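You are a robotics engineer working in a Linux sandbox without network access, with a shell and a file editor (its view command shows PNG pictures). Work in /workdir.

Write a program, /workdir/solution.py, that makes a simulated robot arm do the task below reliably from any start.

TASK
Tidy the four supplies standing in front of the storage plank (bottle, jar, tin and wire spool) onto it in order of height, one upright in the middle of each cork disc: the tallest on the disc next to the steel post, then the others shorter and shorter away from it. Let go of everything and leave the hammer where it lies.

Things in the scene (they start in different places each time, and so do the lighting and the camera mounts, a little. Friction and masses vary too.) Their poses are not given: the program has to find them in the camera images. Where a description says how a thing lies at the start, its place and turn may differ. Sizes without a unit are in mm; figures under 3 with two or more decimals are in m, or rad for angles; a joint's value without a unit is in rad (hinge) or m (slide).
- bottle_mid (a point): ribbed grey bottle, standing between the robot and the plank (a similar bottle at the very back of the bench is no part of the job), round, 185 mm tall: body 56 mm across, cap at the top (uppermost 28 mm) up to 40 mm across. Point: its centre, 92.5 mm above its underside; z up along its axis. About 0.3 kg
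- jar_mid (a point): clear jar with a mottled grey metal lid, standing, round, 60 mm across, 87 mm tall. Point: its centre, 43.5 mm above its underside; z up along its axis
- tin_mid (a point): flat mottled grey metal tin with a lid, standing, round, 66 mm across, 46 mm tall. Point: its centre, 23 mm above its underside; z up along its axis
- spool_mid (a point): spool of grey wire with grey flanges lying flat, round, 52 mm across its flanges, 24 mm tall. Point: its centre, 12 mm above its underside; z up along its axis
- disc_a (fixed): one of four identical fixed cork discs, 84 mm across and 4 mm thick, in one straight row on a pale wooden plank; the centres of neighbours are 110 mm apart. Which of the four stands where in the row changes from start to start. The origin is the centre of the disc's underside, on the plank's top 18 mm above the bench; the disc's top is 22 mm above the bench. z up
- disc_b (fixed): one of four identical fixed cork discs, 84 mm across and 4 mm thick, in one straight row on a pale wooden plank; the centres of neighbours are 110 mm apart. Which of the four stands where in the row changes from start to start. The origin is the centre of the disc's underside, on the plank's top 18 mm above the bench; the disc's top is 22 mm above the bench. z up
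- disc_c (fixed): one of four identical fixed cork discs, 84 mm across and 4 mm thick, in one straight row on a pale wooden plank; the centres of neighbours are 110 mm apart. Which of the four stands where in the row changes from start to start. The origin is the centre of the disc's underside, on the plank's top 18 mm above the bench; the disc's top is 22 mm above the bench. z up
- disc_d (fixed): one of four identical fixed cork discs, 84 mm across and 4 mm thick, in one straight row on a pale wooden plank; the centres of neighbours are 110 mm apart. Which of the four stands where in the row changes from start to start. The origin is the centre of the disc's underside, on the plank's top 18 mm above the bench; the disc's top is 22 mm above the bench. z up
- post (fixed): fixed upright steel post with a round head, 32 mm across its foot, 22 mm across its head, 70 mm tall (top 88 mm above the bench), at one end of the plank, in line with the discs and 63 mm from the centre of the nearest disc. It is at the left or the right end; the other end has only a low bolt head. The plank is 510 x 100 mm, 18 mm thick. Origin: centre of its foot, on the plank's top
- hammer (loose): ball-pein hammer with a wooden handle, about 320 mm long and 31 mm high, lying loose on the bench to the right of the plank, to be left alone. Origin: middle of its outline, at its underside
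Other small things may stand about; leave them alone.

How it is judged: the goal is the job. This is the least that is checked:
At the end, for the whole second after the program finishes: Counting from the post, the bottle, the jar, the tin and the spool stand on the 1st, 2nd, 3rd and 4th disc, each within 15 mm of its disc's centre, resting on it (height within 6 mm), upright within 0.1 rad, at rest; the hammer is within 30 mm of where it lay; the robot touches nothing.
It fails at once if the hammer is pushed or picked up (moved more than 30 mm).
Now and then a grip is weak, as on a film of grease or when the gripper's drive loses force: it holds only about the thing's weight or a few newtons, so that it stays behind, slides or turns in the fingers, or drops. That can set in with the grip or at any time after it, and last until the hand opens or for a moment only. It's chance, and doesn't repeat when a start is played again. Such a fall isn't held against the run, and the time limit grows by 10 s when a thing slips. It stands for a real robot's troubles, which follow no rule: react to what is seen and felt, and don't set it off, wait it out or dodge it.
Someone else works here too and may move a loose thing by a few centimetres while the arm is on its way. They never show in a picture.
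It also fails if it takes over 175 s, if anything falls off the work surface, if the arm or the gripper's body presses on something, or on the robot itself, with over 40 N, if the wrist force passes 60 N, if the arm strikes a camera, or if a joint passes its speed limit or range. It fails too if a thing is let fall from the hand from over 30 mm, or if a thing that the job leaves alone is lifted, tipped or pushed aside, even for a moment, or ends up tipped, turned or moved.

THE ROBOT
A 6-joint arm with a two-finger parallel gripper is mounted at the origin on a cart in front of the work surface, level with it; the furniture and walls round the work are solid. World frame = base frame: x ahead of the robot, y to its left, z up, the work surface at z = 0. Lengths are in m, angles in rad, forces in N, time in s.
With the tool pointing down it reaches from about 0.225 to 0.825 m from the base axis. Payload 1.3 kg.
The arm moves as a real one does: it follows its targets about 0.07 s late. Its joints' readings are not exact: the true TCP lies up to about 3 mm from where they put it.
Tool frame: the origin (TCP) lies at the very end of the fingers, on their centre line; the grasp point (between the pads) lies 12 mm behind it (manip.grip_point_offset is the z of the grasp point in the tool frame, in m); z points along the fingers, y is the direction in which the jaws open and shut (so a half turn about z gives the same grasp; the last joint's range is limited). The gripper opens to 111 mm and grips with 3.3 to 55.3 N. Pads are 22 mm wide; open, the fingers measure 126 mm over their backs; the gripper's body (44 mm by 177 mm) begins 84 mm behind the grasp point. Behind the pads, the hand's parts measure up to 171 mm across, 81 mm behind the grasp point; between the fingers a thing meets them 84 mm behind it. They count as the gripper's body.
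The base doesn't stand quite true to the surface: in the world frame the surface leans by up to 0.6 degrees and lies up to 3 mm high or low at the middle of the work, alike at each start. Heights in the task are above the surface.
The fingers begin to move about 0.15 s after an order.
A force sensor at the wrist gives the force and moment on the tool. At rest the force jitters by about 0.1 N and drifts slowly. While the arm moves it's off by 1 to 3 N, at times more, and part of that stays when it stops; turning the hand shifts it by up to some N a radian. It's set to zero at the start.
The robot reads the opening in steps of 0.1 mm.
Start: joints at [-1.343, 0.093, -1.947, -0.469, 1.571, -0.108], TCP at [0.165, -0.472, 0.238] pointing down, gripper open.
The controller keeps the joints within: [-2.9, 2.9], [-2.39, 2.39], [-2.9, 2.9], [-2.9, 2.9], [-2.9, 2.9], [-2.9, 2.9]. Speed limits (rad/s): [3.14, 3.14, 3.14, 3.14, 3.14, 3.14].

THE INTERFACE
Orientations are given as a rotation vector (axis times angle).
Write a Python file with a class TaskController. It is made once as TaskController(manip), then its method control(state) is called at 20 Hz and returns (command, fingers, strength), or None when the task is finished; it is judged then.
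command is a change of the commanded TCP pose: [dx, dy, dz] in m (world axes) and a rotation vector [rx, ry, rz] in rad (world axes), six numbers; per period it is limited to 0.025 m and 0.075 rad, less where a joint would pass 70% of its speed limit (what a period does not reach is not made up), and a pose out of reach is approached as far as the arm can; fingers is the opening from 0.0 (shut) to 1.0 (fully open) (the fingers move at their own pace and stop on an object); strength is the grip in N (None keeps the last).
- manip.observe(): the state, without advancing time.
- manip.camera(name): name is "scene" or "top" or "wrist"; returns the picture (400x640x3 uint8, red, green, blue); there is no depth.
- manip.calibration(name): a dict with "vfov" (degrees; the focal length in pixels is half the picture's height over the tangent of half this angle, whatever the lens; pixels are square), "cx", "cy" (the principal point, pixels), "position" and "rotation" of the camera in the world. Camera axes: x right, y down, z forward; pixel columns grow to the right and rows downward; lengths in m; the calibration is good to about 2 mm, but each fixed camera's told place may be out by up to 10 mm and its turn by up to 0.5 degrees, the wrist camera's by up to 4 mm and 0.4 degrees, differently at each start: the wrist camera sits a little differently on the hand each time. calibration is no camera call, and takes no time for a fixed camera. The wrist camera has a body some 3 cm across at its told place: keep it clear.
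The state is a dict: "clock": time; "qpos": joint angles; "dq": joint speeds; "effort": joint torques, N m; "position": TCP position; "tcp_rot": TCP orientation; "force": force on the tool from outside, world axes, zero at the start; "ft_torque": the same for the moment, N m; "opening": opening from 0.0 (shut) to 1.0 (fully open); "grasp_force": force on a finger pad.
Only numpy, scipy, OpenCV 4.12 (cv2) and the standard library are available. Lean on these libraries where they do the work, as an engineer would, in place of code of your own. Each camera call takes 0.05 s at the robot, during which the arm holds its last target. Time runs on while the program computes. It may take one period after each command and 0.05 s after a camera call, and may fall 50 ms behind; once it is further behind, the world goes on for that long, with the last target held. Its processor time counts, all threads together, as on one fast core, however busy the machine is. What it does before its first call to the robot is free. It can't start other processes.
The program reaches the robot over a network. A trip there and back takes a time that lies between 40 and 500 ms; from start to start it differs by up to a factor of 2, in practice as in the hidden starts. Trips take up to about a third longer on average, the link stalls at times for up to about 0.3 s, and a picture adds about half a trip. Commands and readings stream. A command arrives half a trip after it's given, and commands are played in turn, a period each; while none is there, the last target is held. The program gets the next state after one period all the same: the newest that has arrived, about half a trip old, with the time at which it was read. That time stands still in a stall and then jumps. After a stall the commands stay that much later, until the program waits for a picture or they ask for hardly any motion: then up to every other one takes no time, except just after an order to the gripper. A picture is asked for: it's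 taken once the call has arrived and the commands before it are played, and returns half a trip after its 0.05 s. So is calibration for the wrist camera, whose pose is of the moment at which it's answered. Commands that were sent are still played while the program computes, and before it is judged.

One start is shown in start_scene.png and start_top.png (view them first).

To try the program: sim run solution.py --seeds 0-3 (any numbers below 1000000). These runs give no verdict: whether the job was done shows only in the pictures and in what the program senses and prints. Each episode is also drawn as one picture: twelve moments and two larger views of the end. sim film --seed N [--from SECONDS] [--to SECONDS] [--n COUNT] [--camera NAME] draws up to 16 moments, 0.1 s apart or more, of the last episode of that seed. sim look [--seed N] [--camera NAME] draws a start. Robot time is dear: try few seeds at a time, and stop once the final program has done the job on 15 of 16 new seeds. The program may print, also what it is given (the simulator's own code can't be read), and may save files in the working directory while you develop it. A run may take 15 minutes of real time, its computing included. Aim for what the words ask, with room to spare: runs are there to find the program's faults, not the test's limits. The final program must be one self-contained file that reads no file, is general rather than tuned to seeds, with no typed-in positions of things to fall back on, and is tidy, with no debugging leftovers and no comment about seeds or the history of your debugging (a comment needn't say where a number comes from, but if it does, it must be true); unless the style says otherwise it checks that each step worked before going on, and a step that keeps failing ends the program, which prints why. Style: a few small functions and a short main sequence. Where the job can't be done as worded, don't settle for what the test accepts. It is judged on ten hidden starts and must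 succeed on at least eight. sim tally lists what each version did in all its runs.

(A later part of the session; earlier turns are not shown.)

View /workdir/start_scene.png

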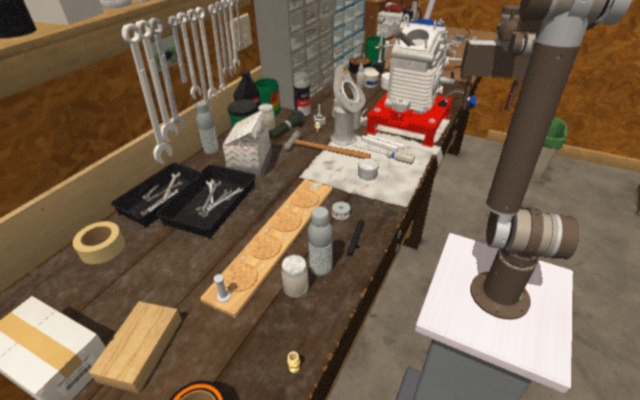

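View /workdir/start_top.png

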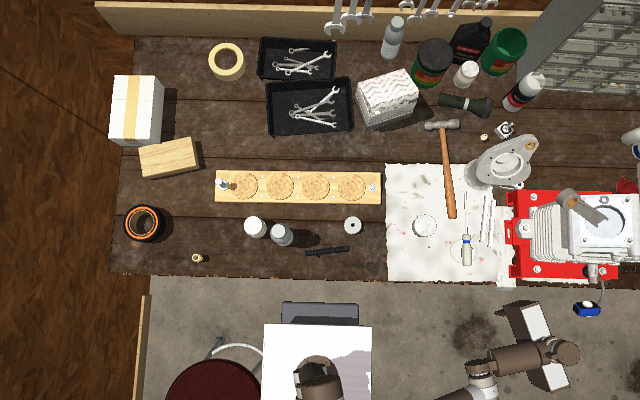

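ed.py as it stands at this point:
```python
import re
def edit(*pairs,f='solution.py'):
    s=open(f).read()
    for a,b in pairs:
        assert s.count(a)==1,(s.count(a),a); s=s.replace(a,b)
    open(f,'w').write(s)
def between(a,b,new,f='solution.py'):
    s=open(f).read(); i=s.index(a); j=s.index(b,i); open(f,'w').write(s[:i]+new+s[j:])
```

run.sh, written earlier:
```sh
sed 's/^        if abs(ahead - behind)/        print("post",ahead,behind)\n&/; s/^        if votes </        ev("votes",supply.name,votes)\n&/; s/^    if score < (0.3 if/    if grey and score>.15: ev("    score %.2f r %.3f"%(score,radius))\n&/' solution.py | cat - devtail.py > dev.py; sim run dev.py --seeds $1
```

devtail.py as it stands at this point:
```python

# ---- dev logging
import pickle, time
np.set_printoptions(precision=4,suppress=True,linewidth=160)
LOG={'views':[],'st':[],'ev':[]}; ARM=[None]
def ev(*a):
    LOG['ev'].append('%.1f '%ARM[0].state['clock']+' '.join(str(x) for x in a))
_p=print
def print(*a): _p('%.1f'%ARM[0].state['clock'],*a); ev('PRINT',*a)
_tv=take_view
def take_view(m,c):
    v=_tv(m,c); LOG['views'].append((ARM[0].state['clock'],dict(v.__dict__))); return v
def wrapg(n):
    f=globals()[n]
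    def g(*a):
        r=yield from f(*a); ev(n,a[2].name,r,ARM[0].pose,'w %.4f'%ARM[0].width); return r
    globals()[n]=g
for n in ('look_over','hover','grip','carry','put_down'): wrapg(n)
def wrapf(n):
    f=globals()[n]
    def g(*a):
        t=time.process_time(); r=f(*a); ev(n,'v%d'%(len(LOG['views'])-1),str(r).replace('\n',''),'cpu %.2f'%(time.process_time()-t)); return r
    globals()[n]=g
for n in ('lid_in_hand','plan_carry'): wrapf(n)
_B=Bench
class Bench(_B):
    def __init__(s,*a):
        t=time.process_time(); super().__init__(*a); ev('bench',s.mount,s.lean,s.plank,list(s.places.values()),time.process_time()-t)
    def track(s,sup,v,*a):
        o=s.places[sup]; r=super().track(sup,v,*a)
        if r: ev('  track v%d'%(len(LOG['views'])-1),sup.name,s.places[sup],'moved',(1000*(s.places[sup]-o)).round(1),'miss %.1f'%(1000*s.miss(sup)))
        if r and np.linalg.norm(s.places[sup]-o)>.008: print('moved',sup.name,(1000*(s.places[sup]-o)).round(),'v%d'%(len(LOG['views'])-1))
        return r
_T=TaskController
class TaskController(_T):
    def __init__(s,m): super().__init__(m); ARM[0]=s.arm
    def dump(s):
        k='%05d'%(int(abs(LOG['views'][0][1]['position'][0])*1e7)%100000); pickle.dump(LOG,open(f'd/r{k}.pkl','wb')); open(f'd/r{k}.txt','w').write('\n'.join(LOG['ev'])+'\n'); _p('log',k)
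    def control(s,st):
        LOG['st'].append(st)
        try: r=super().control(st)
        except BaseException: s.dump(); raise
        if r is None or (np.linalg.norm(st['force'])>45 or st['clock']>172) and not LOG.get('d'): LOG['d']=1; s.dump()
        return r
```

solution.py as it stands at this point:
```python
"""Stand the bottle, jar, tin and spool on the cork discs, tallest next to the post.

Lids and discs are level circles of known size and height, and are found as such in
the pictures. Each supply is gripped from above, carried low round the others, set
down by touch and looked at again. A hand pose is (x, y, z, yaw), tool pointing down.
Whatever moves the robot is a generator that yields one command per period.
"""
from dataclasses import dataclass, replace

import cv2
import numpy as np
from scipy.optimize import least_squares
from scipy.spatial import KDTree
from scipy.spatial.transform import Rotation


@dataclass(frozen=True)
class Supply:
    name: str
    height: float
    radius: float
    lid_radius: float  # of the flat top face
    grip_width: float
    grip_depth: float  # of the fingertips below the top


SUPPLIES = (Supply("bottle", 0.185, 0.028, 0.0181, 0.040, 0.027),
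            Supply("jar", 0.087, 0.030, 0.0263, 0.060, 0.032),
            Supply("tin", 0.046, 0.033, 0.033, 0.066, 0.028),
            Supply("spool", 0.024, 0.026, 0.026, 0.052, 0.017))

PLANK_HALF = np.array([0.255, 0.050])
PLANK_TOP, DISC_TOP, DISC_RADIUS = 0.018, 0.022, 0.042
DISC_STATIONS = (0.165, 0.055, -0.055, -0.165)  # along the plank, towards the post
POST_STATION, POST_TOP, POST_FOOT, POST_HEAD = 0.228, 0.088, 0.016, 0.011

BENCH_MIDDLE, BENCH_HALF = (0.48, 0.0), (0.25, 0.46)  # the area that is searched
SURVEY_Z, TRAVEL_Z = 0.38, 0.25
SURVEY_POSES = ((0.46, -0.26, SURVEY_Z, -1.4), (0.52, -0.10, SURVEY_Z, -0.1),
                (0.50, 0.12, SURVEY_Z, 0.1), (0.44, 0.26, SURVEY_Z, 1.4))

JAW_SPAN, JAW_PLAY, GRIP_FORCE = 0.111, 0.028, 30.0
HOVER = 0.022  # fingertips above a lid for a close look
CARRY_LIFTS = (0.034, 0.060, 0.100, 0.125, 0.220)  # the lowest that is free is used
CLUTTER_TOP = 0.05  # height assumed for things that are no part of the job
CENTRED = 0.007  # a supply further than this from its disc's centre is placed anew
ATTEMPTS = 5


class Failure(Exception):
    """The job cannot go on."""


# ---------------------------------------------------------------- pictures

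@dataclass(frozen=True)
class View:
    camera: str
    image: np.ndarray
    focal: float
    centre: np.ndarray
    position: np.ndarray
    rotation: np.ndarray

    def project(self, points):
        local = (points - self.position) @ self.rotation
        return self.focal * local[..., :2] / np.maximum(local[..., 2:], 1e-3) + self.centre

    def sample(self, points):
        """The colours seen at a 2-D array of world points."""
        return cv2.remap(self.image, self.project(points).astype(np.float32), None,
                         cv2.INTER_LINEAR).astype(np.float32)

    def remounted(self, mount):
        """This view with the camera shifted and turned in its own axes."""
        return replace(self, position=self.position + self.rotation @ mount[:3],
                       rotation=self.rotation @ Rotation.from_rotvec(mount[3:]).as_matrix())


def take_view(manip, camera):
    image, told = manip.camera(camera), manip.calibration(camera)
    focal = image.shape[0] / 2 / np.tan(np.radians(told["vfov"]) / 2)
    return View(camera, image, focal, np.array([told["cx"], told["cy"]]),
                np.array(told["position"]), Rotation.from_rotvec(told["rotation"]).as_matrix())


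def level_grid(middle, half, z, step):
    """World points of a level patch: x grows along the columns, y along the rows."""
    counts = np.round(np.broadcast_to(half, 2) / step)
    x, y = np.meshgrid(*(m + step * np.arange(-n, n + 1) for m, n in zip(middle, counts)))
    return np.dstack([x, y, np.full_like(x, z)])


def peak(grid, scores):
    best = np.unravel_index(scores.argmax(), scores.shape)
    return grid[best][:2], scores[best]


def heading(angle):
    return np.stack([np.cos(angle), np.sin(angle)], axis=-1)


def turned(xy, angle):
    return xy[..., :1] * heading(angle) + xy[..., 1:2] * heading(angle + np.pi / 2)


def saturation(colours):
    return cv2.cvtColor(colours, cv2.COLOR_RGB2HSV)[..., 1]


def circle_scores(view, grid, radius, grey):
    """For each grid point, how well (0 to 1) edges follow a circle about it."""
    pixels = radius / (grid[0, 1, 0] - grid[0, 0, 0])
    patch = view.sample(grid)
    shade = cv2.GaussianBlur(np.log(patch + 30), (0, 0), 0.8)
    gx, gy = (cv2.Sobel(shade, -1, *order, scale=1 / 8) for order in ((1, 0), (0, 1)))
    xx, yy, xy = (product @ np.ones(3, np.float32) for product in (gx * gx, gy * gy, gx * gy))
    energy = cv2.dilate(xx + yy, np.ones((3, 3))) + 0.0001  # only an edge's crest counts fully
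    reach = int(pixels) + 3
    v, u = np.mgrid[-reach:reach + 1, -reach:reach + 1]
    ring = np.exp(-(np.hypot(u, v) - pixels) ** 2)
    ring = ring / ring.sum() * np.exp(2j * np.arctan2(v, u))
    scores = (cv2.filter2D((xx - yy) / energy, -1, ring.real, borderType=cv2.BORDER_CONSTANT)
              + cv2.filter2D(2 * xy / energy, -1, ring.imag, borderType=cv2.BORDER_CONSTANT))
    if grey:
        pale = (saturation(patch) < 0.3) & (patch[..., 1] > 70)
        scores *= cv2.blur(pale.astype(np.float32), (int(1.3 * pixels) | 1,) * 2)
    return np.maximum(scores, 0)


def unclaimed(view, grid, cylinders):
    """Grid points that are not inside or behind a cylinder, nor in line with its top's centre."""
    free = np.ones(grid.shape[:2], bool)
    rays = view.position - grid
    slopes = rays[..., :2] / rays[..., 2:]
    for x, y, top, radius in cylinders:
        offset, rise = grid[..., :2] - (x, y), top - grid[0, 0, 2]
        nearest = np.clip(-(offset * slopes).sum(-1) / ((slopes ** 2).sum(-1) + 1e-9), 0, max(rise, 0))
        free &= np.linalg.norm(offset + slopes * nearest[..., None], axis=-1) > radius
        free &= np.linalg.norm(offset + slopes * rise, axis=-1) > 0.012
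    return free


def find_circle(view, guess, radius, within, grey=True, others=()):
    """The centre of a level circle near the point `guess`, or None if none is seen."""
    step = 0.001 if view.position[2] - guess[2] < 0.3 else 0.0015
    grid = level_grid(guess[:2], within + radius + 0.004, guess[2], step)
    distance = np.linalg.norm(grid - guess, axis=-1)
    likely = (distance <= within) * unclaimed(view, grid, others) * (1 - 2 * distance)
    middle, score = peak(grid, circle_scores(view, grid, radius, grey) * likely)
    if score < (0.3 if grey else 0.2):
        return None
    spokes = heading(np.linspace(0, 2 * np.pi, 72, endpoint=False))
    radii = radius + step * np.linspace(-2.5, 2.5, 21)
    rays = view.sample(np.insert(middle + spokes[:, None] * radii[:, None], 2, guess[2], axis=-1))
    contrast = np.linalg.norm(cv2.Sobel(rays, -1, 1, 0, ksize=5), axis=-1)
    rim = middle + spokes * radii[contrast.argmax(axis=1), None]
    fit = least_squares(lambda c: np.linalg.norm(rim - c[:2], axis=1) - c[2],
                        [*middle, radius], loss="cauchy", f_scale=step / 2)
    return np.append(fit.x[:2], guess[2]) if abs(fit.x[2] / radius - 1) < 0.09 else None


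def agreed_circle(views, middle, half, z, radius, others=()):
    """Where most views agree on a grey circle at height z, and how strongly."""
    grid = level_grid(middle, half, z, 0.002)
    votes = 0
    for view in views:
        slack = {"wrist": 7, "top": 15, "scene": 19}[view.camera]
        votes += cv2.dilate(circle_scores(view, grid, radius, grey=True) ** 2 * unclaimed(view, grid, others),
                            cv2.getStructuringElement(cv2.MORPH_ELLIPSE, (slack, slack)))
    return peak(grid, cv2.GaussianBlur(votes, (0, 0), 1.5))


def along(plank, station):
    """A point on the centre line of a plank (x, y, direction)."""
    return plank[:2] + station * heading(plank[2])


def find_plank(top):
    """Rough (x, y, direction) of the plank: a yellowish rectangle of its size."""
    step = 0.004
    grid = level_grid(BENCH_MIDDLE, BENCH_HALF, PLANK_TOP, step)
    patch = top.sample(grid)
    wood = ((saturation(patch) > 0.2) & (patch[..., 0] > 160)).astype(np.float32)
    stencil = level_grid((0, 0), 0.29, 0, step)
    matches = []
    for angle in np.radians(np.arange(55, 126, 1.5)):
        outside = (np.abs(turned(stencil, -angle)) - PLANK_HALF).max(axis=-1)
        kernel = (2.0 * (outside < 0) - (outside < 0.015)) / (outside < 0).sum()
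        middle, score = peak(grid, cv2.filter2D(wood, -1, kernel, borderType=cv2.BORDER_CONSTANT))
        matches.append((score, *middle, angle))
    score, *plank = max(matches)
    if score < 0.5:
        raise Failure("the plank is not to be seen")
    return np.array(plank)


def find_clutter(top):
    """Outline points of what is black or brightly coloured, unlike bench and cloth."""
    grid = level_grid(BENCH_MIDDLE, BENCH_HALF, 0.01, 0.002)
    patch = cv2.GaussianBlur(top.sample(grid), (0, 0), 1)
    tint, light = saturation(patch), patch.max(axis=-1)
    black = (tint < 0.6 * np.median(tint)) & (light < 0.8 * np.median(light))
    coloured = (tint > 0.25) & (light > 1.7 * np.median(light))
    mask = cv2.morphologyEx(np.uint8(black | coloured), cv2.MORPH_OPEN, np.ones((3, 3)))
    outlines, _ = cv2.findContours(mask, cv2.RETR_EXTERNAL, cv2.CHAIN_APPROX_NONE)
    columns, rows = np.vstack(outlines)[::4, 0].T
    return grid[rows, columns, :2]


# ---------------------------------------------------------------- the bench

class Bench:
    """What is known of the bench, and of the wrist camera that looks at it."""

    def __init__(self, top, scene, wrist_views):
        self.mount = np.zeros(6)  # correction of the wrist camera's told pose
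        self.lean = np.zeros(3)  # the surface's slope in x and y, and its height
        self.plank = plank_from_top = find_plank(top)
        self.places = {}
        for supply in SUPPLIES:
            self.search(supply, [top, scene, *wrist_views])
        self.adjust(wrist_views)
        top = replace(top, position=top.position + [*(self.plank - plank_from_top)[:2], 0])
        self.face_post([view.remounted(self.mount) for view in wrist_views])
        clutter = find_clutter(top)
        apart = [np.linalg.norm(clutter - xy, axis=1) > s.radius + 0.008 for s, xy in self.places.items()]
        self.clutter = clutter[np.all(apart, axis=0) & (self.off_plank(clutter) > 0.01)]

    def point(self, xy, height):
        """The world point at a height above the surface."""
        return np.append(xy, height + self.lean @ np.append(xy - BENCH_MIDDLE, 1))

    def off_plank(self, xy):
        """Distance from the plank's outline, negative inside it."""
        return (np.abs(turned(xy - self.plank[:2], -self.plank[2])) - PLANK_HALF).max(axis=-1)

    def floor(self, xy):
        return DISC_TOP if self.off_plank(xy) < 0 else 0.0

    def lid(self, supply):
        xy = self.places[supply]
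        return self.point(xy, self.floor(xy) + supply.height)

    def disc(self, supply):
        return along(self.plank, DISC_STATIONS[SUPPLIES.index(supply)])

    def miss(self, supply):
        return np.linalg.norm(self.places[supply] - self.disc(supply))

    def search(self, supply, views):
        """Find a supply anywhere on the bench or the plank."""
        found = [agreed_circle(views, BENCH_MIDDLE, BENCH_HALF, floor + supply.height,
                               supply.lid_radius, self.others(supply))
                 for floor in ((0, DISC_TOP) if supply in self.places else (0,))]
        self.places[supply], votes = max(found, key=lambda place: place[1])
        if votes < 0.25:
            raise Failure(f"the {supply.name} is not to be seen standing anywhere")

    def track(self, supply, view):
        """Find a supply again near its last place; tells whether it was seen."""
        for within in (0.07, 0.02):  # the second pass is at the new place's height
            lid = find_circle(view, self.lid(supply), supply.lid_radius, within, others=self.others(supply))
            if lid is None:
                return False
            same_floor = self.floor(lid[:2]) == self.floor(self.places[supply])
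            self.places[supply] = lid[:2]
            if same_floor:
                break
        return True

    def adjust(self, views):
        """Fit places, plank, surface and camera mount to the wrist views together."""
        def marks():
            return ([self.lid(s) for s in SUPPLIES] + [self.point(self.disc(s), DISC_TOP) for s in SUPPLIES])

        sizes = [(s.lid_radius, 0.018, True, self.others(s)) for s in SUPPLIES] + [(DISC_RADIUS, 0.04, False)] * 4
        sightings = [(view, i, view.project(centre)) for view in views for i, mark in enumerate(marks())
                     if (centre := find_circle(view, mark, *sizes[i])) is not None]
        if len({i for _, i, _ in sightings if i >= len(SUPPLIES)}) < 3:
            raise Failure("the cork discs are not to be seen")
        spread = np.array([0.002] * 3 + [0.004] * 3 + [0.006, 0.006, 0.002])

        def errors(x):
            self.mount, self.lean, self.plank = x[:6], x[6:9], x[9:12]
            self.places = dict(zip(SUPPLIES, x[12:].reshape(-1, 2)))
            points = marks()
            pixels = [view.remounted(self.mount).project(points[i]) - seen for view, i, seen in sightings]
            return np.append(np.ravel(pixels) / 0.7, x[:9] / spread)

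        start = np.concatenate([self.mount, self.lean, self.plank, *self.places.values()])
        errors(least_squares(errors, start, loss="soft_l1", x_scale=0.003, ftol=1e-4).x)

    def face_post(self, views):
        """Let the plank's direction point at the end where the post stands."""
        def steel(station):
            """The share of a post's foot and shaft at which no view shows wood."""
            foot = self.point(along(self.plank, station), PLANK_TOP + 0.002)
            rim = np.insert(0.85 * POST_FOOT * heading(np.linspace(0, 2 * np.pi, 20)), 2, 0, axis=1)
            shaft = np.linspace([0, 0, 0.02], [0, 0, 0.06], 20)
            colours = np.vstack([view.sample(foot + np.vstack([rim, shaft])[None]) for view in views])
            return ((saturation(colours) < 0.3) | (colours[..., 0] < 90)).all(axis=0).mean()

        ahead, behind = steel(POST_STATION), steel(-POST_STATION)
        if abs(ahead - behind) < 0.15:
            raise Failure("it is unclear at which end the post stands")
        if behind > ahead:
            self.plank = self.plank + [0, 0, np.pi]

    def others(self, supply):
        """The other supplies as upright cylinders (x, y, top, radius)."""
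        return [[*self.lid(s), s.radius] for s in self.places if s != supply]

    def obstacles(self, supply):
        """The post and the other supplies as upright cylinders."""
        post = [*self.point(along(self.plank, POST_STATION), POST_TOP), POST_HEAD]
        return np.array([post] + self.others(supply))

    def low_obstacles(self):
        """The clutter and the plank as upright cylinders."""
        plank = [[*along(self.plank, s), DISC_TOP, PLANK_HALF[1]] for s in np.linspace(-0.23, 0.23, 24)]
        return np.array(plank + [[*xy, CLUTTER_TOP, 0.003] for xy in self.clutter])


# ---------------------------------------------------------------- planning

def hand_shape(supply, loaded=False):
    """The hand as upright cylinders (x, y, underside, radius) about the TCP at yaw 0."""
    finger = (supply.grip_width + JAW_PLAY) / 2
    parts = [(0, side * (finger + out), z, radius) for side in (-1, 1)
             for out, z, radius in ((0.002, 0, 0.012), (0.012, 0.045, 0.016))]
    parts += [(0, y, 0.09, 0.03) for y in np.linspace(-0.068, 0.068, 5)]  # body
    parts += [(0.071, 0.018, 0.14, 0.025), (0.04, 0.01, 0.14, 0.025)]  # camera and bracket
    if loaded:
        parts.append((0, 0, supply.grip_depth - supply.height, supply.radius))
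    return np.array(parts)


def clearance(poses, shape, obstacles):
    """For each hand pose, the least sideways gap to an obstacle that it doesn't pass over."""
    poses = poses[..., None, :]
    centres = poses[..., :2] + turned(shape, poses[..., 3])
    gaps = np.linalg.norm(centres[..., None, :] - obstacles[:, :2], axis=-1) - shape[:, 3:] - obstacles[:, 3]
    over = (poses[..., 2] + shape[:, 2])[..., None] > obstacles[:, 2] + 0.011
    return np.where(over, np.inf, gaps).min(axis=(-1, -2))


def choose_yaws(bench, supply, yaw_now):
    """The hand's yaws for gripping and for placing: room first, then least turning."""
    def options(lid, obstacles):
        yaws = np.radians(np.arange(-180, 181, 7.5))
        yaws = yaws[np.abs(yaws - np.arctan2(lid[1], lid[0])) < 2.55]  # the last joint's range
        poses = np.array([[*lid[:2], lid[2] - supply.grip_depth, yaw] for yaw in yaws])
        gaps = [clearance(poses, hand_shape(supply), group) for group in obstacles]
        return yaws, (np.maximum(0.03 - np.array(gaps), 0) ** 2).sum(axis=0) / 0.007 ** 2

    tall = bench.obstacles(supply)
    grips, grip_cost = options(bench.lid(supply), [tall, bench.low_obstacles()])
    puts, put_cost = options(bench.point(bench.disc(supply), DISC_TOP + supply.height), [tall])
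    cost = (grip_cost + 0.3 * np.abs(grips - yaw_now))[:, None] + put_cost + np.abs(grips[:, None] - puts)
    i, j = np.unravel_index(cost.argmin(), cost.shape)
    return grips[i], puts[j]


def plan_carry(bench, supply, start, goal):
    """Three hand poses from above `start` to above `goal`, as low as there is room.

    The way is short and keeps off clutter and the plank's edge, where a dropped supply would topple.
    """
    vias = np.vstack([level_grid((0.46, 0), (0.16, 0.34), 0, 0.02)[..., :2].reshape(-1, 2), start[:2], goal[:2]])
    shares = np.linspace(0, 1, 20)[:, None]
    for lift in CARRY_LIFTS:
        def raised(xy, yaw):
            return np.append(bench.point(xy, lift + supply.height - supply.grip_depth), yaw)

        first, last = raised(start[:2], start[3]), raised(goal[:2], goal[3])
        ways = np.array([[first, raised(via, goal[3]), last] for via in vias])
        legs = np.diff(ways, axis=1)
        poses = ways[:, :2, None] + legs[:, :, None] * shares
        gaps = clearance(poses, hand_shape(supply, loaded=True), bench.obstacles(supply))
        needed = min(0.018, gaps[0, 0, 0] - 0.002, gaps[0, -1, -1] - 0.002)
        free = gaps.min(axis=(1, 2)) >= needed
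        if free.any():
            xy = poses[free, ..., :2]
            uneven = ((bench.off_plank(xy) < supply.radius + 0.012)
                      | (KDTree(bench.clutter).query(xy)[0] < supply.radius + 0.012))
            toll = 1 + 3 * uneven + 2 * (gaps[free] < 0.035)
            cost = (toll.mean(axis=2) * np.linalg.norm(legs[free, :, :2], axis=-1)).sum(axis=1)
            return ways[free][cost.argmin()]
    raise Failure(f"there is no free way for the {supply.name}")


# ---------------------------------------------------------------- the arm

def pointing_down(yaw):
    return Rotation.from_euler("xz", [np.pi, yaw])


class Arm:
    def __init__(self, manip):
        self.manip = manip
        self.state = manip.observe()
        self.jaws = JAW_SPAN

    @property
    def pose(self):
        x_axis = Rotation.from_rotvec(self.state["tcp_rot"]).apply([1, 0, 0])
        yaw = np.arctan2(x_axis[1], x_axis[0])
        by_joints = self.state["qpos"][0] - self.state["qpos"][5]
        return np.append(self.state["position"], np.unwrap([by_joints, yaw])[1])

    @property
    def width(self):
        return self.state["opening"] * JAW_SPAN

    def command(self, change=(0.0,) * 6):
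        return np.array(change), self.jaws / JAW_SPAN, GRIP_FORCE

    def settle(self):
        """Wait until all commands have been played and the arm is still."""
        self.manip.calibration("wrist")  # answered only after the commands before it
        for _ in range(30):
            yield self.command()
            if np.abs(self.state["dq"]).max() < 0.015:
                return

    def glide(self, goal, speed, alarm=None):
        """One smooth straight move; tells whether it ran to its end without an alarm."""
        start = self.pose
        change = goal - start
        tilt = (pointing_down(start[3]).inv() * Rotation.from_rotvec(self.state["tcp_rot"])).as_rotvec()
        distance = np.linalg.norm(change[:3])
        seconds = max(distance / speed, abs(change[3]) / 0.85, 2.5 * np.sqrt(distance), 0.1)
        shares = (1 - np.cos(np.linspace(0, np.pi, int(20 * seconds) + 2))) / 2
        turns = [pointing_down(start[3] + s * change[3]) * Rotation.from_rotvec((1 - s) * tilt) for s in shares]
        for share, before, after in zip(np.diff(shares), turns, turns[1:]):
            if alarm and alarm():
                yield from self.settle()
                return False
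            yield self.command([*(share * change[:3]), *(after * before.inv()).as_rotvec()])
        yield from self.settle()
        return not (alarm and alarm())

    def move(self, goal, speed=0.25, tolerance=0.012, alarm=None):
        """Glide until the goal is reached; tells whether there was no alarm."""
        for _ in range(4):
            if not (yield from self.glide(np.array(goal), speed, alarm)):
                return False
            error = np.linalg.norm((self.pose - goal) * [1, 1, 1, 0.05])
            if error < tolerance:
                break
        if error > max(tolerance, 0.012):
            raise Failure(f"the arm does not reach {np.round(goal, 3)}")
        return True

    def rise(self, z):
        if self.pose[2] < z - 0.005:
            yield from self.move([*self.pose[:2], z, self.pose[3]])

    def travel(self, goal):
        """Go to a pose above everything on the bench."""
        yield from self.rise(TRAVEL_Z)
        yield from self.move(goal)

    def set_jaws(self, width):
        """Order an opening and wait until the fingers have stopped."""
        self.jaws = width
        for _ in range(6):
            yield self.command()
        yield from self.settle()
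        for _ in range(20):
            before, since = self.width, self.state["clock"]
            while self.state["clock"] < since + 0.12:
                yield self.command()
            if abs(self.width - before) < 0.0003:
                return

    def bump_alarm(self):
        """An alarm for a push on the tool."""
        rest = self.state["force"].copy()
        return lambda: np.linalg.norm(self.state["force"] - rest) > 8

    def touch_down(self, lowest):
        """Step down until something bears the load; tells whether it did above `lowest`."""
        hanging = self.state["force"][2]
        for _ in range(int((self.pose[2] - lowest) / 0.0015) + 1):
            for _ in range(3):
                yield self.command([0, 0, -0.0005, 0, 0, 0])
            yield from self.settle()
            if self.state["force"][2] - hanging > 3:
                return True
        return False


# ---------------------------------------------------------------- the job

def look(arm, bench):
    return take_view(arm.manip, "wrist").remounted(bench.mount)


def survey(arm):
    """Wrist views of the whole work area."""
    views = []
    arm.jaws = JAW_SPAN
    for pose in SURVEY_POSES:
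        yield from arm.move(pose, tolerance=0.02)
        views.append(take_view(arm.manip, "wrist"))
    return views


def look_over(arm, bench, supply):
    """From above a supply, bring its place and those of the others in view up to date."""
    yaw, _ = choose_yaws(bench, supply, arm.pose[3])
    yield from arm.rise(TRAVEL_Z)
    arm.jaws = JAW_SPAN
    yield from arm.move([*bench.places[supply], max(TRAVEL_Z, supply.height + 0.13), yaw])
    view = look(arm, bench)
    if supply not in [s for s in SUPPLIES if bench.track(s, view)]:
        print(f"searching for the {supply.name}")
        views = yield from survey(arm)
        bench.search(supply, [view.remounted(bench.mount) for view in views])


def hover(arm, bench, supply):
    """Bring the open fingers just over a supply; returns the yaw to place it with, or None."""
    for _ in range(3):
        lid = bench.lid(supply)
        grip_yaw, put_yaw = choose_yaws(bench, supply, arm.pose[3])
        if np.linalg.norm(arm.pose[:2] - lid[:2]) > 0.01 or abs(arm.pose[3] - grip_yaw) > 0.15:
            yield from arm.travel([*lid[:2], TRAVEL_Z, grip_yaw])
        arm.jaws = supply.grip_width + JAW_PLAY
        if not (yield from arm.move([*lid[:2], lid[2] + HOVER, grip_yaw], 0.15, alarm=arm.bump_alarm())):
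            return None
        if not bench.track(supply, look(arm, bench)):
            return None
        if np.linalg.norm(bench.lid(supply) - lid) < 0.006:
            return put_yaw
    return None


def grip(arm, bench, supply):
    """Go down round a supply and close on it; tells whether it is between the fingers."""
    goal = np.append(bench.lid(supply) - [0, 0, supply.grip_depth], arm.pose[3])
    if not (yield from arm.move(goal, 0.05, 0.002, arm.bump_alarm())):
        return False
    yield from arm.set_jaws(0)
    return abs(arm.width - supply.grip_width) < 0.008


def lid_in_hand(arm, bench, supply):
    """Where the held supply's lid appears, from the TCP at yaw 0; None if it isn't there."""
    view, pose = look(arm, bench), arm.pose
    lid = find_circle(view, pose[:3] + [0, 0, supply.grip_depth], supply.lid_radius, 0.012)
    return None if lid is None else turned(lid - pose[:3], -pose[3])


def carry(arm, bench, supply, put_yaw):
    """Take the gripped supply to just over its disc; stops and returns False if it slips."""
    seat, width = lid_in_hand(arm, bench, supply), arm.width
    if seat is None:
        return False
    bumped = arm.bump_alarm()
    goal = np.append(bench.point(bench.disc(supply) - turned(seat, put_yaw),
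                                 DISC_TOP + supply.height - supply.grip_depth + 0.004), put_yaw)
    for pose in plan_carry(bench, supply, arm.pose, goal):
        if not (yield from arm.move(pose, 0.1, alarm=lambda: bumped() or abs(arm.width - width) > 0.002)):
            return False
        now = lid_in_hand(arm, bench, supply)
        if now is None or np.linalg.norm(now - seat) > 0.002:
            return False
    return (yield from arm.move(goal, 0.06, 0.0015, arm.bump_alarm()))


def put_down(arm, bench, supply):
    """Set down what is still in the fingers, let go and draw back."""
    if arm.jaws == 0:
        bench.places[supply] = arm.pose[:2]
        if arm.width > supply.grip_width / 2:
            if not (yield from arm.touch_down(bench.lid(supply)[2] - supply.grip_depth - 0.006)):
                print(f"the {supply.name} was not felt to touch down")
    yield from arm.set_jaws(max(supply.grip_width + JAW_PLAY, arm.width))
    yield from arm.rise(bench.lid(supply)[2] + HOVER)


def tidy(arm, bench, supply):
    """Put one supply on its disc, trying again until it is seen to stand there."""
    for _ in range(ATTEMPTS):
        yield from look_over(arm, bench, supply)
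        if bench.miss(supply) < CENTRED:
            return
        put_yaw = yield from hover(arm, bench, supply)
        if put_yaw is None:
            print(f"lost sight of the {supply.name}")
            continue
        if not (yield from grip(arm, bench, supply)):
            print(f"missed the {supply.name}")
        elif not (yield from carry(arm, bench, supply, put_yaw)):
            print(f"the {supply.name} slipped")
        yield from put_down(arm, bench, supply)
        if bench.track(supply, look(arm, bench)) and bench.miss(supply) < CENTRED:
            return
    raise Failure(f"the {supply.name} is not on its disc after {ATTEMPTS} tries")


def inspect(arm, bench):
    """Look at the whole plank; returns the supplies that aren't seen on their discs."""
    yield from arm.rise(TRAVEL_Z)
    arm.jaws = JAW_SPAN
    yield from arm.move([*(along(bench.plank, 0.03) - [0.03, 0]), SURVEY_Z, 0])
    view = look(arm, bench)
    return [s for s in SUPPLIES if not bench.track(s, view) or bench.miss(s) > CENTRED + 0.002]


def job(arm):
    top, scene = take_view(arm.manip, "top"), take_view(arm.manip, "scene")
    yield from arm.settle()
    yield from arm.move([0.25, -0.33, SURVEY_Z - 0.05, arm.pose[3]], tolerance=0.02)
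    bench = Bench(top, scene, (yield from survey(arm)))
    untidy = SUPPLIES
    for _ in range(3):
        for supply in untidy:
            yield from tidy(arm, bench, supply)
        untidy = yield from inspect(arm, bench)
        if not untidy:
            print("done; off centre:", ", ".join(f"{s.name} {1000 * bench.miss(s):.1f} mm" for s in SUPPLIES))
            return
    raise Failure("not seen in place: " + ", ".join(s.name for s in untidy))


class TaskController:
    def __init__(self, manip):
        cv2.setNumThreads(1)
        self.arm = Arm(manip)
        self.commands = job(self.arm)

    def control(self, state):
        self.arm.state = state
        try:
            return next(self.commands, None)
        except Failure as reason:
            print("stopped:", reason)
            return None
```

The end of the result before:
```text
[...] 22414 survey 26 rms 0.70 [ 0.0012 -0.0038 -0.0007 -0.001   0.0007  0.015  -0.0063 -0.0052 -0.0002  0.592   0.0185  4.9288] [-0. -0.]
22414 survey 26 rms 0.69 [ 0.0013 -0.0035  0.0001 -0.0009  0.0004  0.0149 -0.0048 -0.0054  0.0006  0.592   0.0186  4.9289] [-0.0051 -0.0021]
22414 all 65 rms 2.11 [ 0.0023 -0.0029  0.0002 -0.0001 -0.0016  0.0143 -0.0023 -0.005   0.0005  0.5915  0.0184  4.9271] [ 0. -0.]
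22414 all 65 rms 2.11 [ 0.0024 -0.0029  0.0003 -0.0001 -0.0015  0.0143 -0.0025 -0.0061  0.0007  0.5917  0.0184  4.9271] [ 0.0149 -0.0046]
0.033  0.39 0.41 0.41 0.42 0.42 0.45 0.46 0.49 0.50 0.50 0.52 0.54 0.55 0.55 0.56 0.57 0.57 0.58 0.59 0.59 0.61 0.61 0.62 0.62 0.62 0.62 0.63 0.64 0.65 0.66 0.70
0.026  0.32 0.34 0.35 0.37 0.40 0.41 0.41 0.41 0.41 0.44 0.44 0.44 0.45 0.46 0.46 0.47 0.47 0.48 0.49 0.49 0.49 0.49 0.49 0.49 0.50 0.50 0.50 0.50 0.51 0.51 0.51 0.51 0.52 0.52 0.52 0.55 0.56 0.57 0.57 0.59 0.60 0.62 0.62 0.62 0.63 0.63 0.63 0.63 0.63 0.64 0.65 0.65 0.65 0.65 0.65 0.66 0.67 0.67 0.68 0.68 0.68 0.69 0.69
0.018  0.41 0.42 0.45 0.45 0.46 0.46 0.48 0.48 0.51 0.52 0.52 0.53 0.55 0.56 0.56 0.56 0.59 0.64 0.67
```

```bash
cd /workdir; python3 - <<'E'
from ed import *
between("def take_view","def level_grid",'''def make_view(camera, image, told):
    focal = image.shape[0] / 2 / np.tan(np.radians(told["vfov"]) / 2)
    return View(camera, image, focal, np.array([told["cx"], told["cy"]]),
                np.array(told["position"]), Rotation.from_rotvec(told["rotation"]).as_matrix())


''')
edit(("(1 - 2 * distance)","(1 - 4 * distance)"),("score < (0.3 if grey else 0.2)","score < (0.24 if grey else 0.18)"),
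("[0.002] * 3 + [0.004] * 3 + [0.006, 0.006, 0.002]","[0.002, 0.002, 0.002, 0.004, 0.004, 0.01, 0.002, 0.003, 0.002]"),
("JAW_SPAN, JAW_PLAY, GRIP_FORCE = 0.111, 0.028, 30.0","JAW_SPAN, JAW_PLAY = 0.111, 0.024\nGRIP_FORCE, OPENING_FORCE = 25.0, 8.0"),
("((0.002, 0, 0.012), (0.012, 0.045, 0.016))","((0.002, 0, 0.012), (0.006, 0.02, 0.014), (0.012, 0.045, 0.016))"),
('''def plan_carry(''','''def room_to_let_go(bench, supply, poses):
    """Which hand poses have free bench below them, for the supply and the opening fingers."""
    low = bench.low_obstacles()
    room = (bench.off_plank(poses[:, :2]) > supply.radius + 0.01)
    for i in np.flatnonzero(room):
        lowered = np.append(bench.point(poses[i, :2], supply.height - supply.grip_depth), poses[i, 3])
        room[i] = clearance(lowered, hand_shape(supply, loaded=True), np.vstack([low, bench.obstacles(supply)])) > 0.006
    return room


def plan_carry('''))
between("def room_to_let_go","# ---------------------------------------------------------------- the arm",'''def room_to_let_go(bench, supply, poses):
    """Which hand poses have free bench below them, for the supply and the opening fingers."""
    lowered = np.array([bench.hand_pose(supply, pose[:2], 0, pose[3]) for pose in poses])
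    obstacles = np.vstack([bench.low_obstacles(), bench.obstacles(supply)])
    return clearance(lowered, hand_shape(supply, loaded=True), obstacles) > 0.006


def plan_carry(bench, supply, start, goal):
    """Three hand poses from above `start` to above `goal`, as low as there is room.

    The way is short and keeps off clutter and the plank's edge, where a dropped supply would topple.
    """
    vias = np.vstack([level_grid((0.46, 0), (0.14, 0.34), 0, 0.02)[..., :2].reshape(-1, 2), start[:2]])
    shares = np.linspace(0, 1, 20)[:, None]
    for lift in CARRY_LIFTS:
        first, last = (bench.hand_pose(supply, pose[:2], lift, pose[3]) for pose in (start, goal))
        ways = np.array([[first, bench.hand_pose(supply, via, lift, goal[3]), last] for via in vias])
        legs = np.diff(ways, axis=1)
        poses = ways[:, :2, None] + legs[:, :, None] * shares
        gaps = clearance(poses, hand_shape(supply, loaded=True), bench.obstacles(supply))
        needed = np.clip(min(gaps[0, 0, 0], gaps[0, -1, -1]) - 0.002, 0.004, 0.018)
        free = gaps.min(axis=(1, 2)) >= needed
        if free.any():
            xy = poses[free, ..., :2]
            uneven = np.minimum(bench.off_plank(xy), KDTree(bench.clutter).query(xy)[0]) < supply.radius + 0.012
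            toll = 1 + 3 * uneven + 2 * (gaps[free] < 0.035)
            cost = (toll.mean(axis=2) * np.linalg.norm(legs[free, :, :2], axis=-1)) @ [1, 1.3]
            return ways[free][(cost + 0.2 * uneven[:, 1, 0]).argmin()]
    raise Failure(f"there is no free way for the {supply.name}")


def nearest_refuge(bench, supply, way, here):
    """The nearest pose on a way at which the supply can be set down."""
    poses = np.linspace(way[:-1], way[1:], 30, axis=1).reshape(-1, 4)
    poses = np.vstack([way[0], way[-1], poses[room_to_let_go(bench, supply, poses)]])
    return poses[np.linalg.norm((poses - here) * [1, 1, 0, 0.05], axis=1).argmin()]


''')
edit(('''    def miss(self''','''    def hand_pose(self, supply, xy, lift, yaw):
        """The pose that holds a supply with its underside `lift` above the surface."""
        return np.append(self.point(xy, lift + supply.height - supply.grip_depth), yaw)

    def miss(self'''))
between("class Arm:","class TaskController",'''class Arm:
    def __init__(self, manip):
        self.manip = manip
        self.state = manip.observe()
        self.jaws = JAW_SPAN  # the ordered opening
        self.aim = self.pose  # the ordered pose
        self.eye = None  # the wrist camera's calibration in the tool frame

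    @property
    def rotation(self):
        return Rotation.from_rotvec(self.state["tcp_rot"])

    @property
    def pose(self):
        x_axis = self.rotation.apply([1, 0, 0])
        by_joints = self.state["qpos"][0] - self.state["qpos"][5]
        return np.append(self.state["position"], np.unwrap([by_joints, np.arctan2(x_axis[1], x_axis[0])])[1])

    @property
    def width(self):
        return self.state["opening"] * JAW_SPAN

    def command(self, shift=(0, 0, 0), turn=(0, 0, 0)):
        return np.array([*shift, *turn], float), self.jaws / JAW_SPAN, OPENING_FORCE if self.jaws else GRIP_FORCE

    def wait(self, seconds):
        until = self.state["clock"] + seconds
        while self.state["clock"] < until:
            yield self.command()

    def settle(self):
        """Wait until all commands have been played and the arm is still."""
        self.manip.calibration("wrist")  # answered only after the commands before it
        for _ in range(30):
            yield self.command()
            if np.abs(self.state["dq"]).max() < 0.015:
                return

    def align(self):
        """Point the tool straight down; at rest, read off the ordered pose and the camera's mount."""
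        yield from self.wait(0.6)
        tilt = (pointing_down(self.pose[3]) * self.rotation.inv()).as_rotvec()
        for _ in range(4):
            yield self.command(turn=tilt / 4)
        yield from self.settle()
        told = self.manip.calibration("wrist")
        yield self.command()
        to_tool = self.rotation.inv()
        self.aim = self.pose
        self.eye = dict(told, position=to_tool.apply(told["position"] - self.pose[:3]),
                        rotation=to_tool * Rotation.from_rotvec(told["rotation"]))

    def wrist_view(self):
        image = self.manip.camera("wrist")
        self.state = self.manip.observe()
        return make_view("wrist", image, dict(
            self.eye, position=self.pose[:3] + self.rotation.apply(self.eye["position"]),
            rotation=(self.rotation * self.eye["rotation"]).as_rotvec()))

    def follow(self, poses, alarm=None):
        """Order one pose per period; tells whether that ended without an alarm."""
        for pose in poses:
            if alarm and alarm():
                return False
            change, self.aim = pose - self.aim, pose
            yield self.command(change[:3], (0, 0, change[3]))
        yield from self.settle()
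        return not (alarm and alarm())

    def move(self, goal, speed=0.25, alarm=None):
        """One smooth straight move; tells whether it ended without an alarm."""
        change = goal - self.aim
        distance = np.linalg.norm(change[:3])
        seconds = max(distance / speed, abs(change[3]) / 0.85, 2.5 * np.sqrt(distance), 0.1)
        shares = (1 - np.cos(np.linspace(0, np.pi, int(20 * seconds) + 2)[1:])) / 2
        if not (yield from self.follow(self.aim + shares[:, None] * change, alarm)):
            return False
        if np.linalg.norm((self.pose - goal) * [1, 1, 1, 0.1]) > 0.025:
            raise Failure(f"the arm does not reach {np.round(goal, 3)}")
        return True

    def at_height(self, z):
        return np.array([*self.aim[:2], z, self.aim[3]])

    def rise(self, z):
        if self.aim[2] < z - 0.002:
            yield from self.move(self.at_height(z))

    def travel(self, goal):
        """Go to a pose above everything on the bench, with the hand wide open."""
        yield from self.rise(TRAVEL_Z)
        self.jaws = JAW_SPAN
        yield from self.move(goal)

    def set_jaws(self, width):
        """Order an opening and wait until the fingers have stopped."""
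        self.jaws = width
        for _ in range(6):
            yield self.command()
        yield from self.settle()
        for _ in range(20):
            before = self.width
            yield from self.wait(0.09)
            if abs(self.width - before) < 0.0003:
                return

    def bump_alarm(self):
        """An alarm for a push on the tool."""
        rest = self.state["force"].copy()
        return lambda: np.linalg.norm(self.state["force"] - rest) > 8

    def touch_down(self, lowest):
        """Creep down until something bears the load; tells whether it did above `lowest`."""
        hanging = self.state["force"][2]
        poses = [self.at_height(z) for z in np.arange(self.aim[2], lowest, -0.0004)]
        if (yield from self.follow(poses, lambda: self.state["force"][2] - hanging > 3)):
            return False
        yield from self.move(self.at_height(self.pose[2]))  # take back the commands still under way
        return True


# ---------------------------------------------------------------- the job

def look(arm, bench):
    return arm.wrist_view().remounted(bench.mount)


def survey(arm):
    """Wrist views of the whole work area."""
    views = []
    for pose in SURVEY_POSES:
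        yield from arm.travel(pose)
        views.append(arm.wrist_view())
    return views


def look_over(arm, bench, supply):
    """From above a supply, bring its place and those of the others in view up to date."""
    yaw, _ = choose_yaws(bench, supply, arm.aim[3])
    yield from arm.travel([*bench.places[supply], max(TRAVEL_Z, supply.height + 0.13), yaw])
    view = look(arm, bench)
    if supply not in [s for s in SUPPLIES if bench.track(s, view)]:
        print(f"searching for the {supply.name}")
        views = yield from survey(arm)
        bench.search(supply, [view.remounted(bench.mount) for view in views])


def hover(arm, bench, supply):
    """Bring the open fingers just over a supply; returns the yaw to place it with, or None."""
    for _ in range(3):
        lid = bench.lid(supply)
        grip_yaw, put_yaw = choose_yaws(bench, supply, arm.aim[3])
        if np.linalg.norm(arm.aim[:2] - lid[:2]) > 0.01 or abs(arm.aim[3] - grip_yaw) > 0.15:
            yield from arm.travel([*lid[:2], TRAVEL_Z, grip_yaw])
        arm.jaws = supply.grip_width + JAW_PLAY
        if not (yield from arm.move([*lid[:2], lid[2] + HOVER, grip_yaw], 0.15, arm.bump_alarm())):
            return None
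        if not bench.track(supply, look(arm, bench)):
            return None
        if np.linalg.norm(bench.lid(supply) - lid) < 0.005:
            return put_yaw
    return None


def grip(arm, bench, supply):
    """Go down round a supply and close on it; tells whether it is between the fingers."""
    goal = np.append(bench.lid(supply) - [0, 0, supply.grip_depth], arm.aim[3])
    if not (yield from arm.move(goal, 0.05, arm.bump_alarm())):
        return False
    yield from arm.set_jaws(0)
    return abs(arm.width - supply.grip_width) < 0.008


def lid_in_hand(arm, bench, supply):
    """Where the held supply's lid appears, from the TCP at yaw 0; None if it isn't there."""
    view = look(arm, bench)
    expected = arm.pose[:3] + arm.rotation.apply([0, 0, -supply.grip_depth])
    lid = find_circle(view, expected, supply.lid_radius, 0.012)
    return None if lid is None else turned(lid - expected, -arm.pose[3])


def slip_alarm(arm):
    """An alarm for a bump, a load that comes off the hand, or fingers that close in or go slack."""
    bumped, width, hanging = arm.bump_alarm(), arm.width, arm.state["force"][2]
    return lambda: (bumped() or arm.state["force"][2] - hanging > 3.2 or abs(arm.width - width) > 0.002
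                    or arm.state["grasp_force"] < GRIP_FORCE / 3)


def carry(arm, bench, supply, put_yaw):
    """Take the gripped supply to just over its disc.

    If it slips, returns False over the nearest spot at which it can be set down.
    """
    seat = lid_in_hand(arm, bench, supply)
    if seat is None or np.linalg.norm(seat) > 0.007:
        return False
    goal = bench.hand_pose(supply, bench.disc(supply) - turned(seat, put_yaw), DISC_TOP + 0.005, put_yaw)
    way = plan_carry(bench, supply, arm.aim, goal)
    for pose in way:
        calm = yield from arm.move(pose, 0.1, slip_alarm(arm))
        now = lid_in_hand(arm, bench, supply)
        if not calm or now is None or np.linalg.norm(now - seat) > 0.002:
            if arm.width > supply.grip_width / 2:
                x, y, _, yaw = nearest_refuge(bench, supply, way, arm.aim)
                yield from arm.move([x, y, arm.aim[2], yaw], 0.06, arm.bump_alarm())
            return False
    return (yield from arm.move(goal, 0.06, arm.bump_alarm()))


def put_down(arm, bench, supply):
    """Set down what is still in the fingers, let go and draw back."""
    if arm.jaws == 0 and arm.width > supply.grip_width / 2:
        bench.places[supply] = arm.aim[:2]
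        if not (yield from arm.touch_down(bench.lid(supply)[2] - supply.grip_depth - 0.006)):
            print(f"the {supply.name} was not felt to touch down")
        yield from arm.set_jaws(supply.grip_width + JAW_PLAY)
    elif arm.jaws == 0:
        bench.places[supply] = arm.aim[:2]
    yield from arm.rise(bench.lid(supply)[2] + HOVER)


def tidy(arm, bench, supply):
    """Put one supply on its disc, trying again until it is seen to stand there."""
    for _ in range(ATTEMPTS):
        yield from look_over(arm, bench, supply)
        if bench.miss(supply) < CENTRED:
            return
        put_yaw = yield from hover(arm, bench, supply)
        if put_yaw is None:
            print(f"lost sight of the {supply.name}")
            continue
        if not (yield from grip(arm, bench, supply)):
            print(f"missed the {supply.name}")
        elif not (yield from carry(arm, bench, supply, put_yaw)):
            print(f"the {supply.name} slipped")
        yield from put_down(arm, bench, supply)
        if bench.miss(supply) < CENTRED and bench.track(supply, look(arm, bench)) and bench.miss(supply) < CENTRED:
            return
    raise Failure(f"the {supply.name} is not on its disc after {ATTEMPTS} tries")


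def inspect(arm, bench):
    """Look at the whole plank; returns the supplies that aren't seen on their discs."""
    yield from arm.travel([*(along(bench.plank, 0.03) - [0.03, 0]), SURVEY_Z, 0])
    view = look(arm, bench)
    return [s for s in SUPPLIES if not bench.track(s, view) or bench.miss(s) > CENTRED + 0.002]


def job(arm):
    top, scene = (make_view(name, arm.manip.camera(name), arm.manip.calibration(name))
                  for name in ("top", "scene"))
    yield from arm.move([0.25, -0.33, SURVEY_Z - 0.05, arm.aim[3]])  # up, still short of the bench
    yield from arm.align()
    bench = Bench(top, scene, (yield from survey(arm)))
    untidy = SUPPLIES
    for _ in range(3):
        for supply in untidy:
            yield from tidy(arm, bench, supply)
        untidy = yield from inspect(arm, bench)
        if not untidy:
            print("done; off centre:", ", ".join(f"{s.name} {1000 * bench.miss(s):.1f} mm" for s in SUPPLIES))
            return
    raise Failure("not seen in place: " + ", ".join(s.name for s in untidy))


''')
edit(("0.0181, 0.040","0.0181, 0.038"))
edit(("_tv=take_view\ndef take_view(m,c):\n    v=_tv(m,c)","_tv=make_view\ndef make_view(*a):\n    v=_tv(*a)"),("ARM[0].pose,","ARM[0].pose,'err',(1000*(ARM[0].pose-ARM[0].aim)).round(1),"),(">45",">30"),f='devtail.py')
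edit(("0.3 if","0.24 if"),f='run.sh')
E
mkdir -p old; mv d/r* old; time sh run.sh 0-3; cat d/r74663.txt | grep -v score
```

```text
seed 0: ran (91.07 s, 1.85 s of it while the program computed)
  peaks (forces smoothed over 0.04 s; joint_speed as a share of its limit): {'wrist_N': 8.7, 'joint_speed': 0.33}
  printed:
    12.1 post 0.05 0.925
    89.6 done; off centre: bottle 1.2 mm, jar 3.6 mm, tin 3.7 mm, spool 4.6 mm
    log 74663
seed 1: ran (86.0 s, 1.93 s of it while the program computed)
  peaks (forces smoothed over 0.04 s; joint_speed as a share of its limit): {'wrist_N': 6.98, 'joint_speed': 0.35}
  printed:
    11.5 post 0.0 0.85
    84.5 done; off centre: bottle 4.2 mm, jar 4.3 mm, tin 4.6 mm, spool 4.4 mm
    log 22414
seed 2: ran (103.99 s, 1.93 s of it while the program computed)
  peaks (forces smoothed over 0.04 s; joint_speed as a share of its limit): {'wrist_N': 19.7, 'joint_speed': 0.49}; upsets: ['bottle was moved 19 mm at 18.8 s']
  printed:
    13.2 post 0.95 0.225
    19.2 missed the bottle
    23.7 moved bottle [18. -9.] v8
    102.5 done; off centre: bottle 4.3 mm, jar 3.7 mm, tin 4.4 mm, spool 3.3 mm
    log 22554
seed 3: ran (104.77 s, 1.97 s of it while the program computed)
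  peaks (forces smoothed over 0.04 s; joint_speed as a share of its limit): {'wrist_N': 7.5, 'joint_speed': 0.49}; upsets: ['bottle was moved 25 mm at 16.4 s']
  printed:
    12.6 post 1.0 0.025
    17.6 moved bottle [-13.  22.] v7
    60.7 the tin slipped
    61.8 the tin was not felt to touch down
    103.3 done; off centre: bottle 3.9 mm, jar 2.7 mm, tin 4.8 mm, spool 3.9 mm
    log 69981
seed 0 drawn, picture: /workdir/pics/film_13_0.png
seed 1 drawn, picture: /workdir/pics/film_13_1.png
seed 2 drawn, picture: /workdir/pics/film_13_2.png
seed 3 drawn, picture: /workdir/pics/film_13_3.png
4 run
12.1 votes bottle 1.6675729
12.1 votes jar 1.8490251
12.1 votes tin 0.6532662
12.1 votes spool 1.8494031
12.1 PRINT post 0.05 0.925
12.1 bench [-0.002  -0.0038 -0.0003  0.0007  0.0016  0.0145] [-0.0058  0.0007  0.0002] [ 0.6263 -0.0255  4.805 ] [array([ 0.4586, -0.1266]), array([0.4169, 0.1361]), array([ 0.4207, -0.2183]), array([0.3687, 0.3304])] 1.3316744740000002
15.9   track v6 bottle [ 0.4596 -0.1262] moved [1.  0.4] miss 192.8
15.9   track v6 tin [ 0.421  -0.2177] moved [0.2 0.6] miss 318.0
15.9 look_over bottle None [ 0.4586 -0.1264  0.3142  1.4391] err [-0.1  0.2 -0.8 -0.8] w 0.1110
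17.5   track v7 bottle [ 0.4587 -0.127 ] moved [-0.9 -0.8] miss 193.4
17.5 hover bottle 1.4398966328953218 [ 0.4599 -0.1261  0.2067  1.4407] err [ 0.3  0.1 -0.5  0.8] w 0.0620
19.6 grip bottle True [ 0.4588 -0.1268  0.1576  1.4398] err [ 0.1  0.2 -0.7 -0. ] w 0.0361
19.9 lid_in_hand v8 [-0.0009 -0.0011] cpu 0.01
19.9 plan_carry v8 [[ 0.4587 -0.127   0.1922  1.4399] [ 0.54   -0.16    0.1917  1.4399] [ 0.6406 -0.1887  0.1911  1.4399]] cpu 0.09
21.4 lid_in_hand v9 [-0.001  -0.0011] cpu 0.01
23.0 lid_in_hand v10 [-0.001  -0.0011] cpu 0.01
24.8 lid_in_hand v11 [-0.001  -0.0011] cpu 0.01
25.5 carry bottle True [ 0.6416 -0.1889  0.1851  1.4404] err [ 0.9 -0.2  1.   0.5] w 0.0361
29.0 put_down bottle None [ 0.6401 -0.1885  0.2254  1.4406] err [-0.6  0.3 -2.7  0.7] w 0.0620
29.3   track v12 bottle [ 0.6423 -0.1891] moved [ 1.7 -0.4] miss 1.0
32.6   track v13 jar [0.4173 0.1353] moved [ 0.4 -0.8] miss 303.9
32.6 look_over jar None [0.4164 0.1374 0.2503 1.4421] err [-0.4  1.3  0.3  2.2] w 0.1110
34.2   track v14 jar [0.4168 0.1345] moved [-0.5 -0.8] miss 303.6
34.2 hover jar 1.4398966328953218 [0.4174 0.1354 0.1091 1.4396] err [ 0.1  0.1 -0.5 -0.3] w 0.0840
36.4 grip jar True [0.4168 0.1348 0.055  1.4401] err [-0.   0.3 -0.7  0.2] w 0.0587
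36.8 lid_in_hand v15 [-0.0013 -0.0008] cpu 0.01
36.8 plan_carry v15 [[ 0.4168  0.1345  0.0897  1.4399] [ 0.52   -0.08    0.0889  1.4399] [ 0.6308 -0.0789  0.0883  1.4399]] cpu 0.08
38.1 lid_in_hand v16 [-0.0013 -0.0008] cpu 0.01
41.3 lid_in_hand v17 [-0.0014 -0.0008] cpu 0.01
43.1 lid_in_hand v18 [-0.0012 -0.0008] cpu 0.01
43.8 carry jar True [ 0.6328 -0.0788  0.0826  1.4406] err [2.  0.  1.3 0.7] w 0.0587
47.4 put_down jar None [ 0.6295 -0.0784  0.1288  1.44  ] err [-1.3  0.4 -1.5  0.1] w 0.0840
47.8   track v19 jar [ 0.6341 -0.0792] moved [ 3.3 -0.3] miss 2.9
51.3   track v20 tin [ 0.4204 -0.2182] moved [-0.5 -0.5] miss 318.7
51.3 look_over tin None [ 0.4209 -0.2175  0.25    1.4401] err [-0.1  0.2 -0.   0.2] w 0.1110
53.3   track v21 tin [ 0.4197 -0.218 ] moved [-0.7  0.2] miss 319.0
53.3 hover tin 1.4398966328953218 [ 0.421  -0.2175  0.0679  1.4418] err [ 0.5  0.7 -0.4  1.9] w 0.0900
55.4 grip tin True [ 0.4196 -0.218   0.0177  1.4401] err [-0.1 -0.  -0.7  0.2] w 0.0656
55.7 lid_in_hand v22 [-0.0005 -0.0004] cpu 0.01
55.7 plan_carry v22 [[ 0.4197 -0.218   0.0524  1.4399] [ 0.52    0.02    0.052   1.4399] [ 0.6209  0.0298  0.0514  1.4399]] cpu 0.06
57.0 lid_in_hand v23 [-0.0005 -0.0004] cpu 0.01
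60.4 lid_in_hand v24 [-0.0005 -0.0004] cpu 0.01
62.1 lid_in_hand v25 [-0.0004 -0.0004] cpu 0.01
62.7 carry tin True [0.6222 0.0299 0.0447 1.4401] err [1.2 0.1 0.3 0.2] w 0.0656
66.2 put_down tin None [0.6206 0.03   0.0887 1.4402] err [-0.4  0.2 -0.7  0.3] w 0.0900
66.6   track v26 tin [0.6237 0.0298] moved [ 2.8 -0. ] miss 2.5
70.4   track v27 spool [0.3681 0.3308] moved [-0.7  0.4] miss 309.7
70.4 look_over spool None [0.3679 0.3312 0.251  1.4414] err [-0.8  0.8  1.   1.5] w 0.1110
72.5   track v28 spool [0.3681 0.3278] moved [ 0.1 -3. ] miss 307.8
72.5 hover spool 1.4398966328953218 [0.3686 0.3305 0.0464 1.4386] err [ 0.6 -0.2 -0.7 -1.3] w 0.0760
74.4 grip spool True [0.3681 0.328  0.0074 1.4397] err [-0.   0.2 -0.7 -0.2] w 0.0513
74.8 lid_in_hand v29 [-0.0011 -0.0008] cpu 0.01
74.8 plan_carry v29 [[0.3681 0.3278 0.0421 1.4399] [0.52   0.16   0.0411 1.4399] [0.6104 0.1399 0.0405 1.4399]] cpu 0.08
76.1 lid_in_hand v30 [-0.0011 -0.0008] cpu 0.01
79.7 lid_in_hand v31 [-0.001  -0.0008] cpu 0.01
81.4 lid_in_hand v32 [-0.001  -0.0008] cpu 0.01
81.9 carry spool True [0.6111 0.1402 0.0334 1.44  ] err [ 0.7  0.3 -0.1  0.1] w 0.0513
85.2 put_down spool None [0.6095 0.14   0.0665 1.4399] err [-0.9  0.1 -1.1 -0. ] w 0.0760
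85.6   track v33 spool [0.6135 0.1404] moved [3.2 0.4] miss 3.0
89.6   track v34 bottle [ 0.6427 -0.1895] moved [ 0.4 -0.3] miss 1.2
89.6   track v34 jar [ 0.6342 -0.078 ] moved [0.1 1.2] miss 3.6
89.6   track v34 tin [0.6249 0.03  ] moved [1.2 0.2] miss 3.7
89.6   track v34 spool [0.6139 0.1425] moved [0.4 2.1] miss 4.6
89.6 PRINT done; off centre: bottle 1.2 mm, jar 3.6 mm, tin 3.7 mm, spool 4.6 mm

real	2m41.812s
user	0m0.029s
sys	0m0.014s
```

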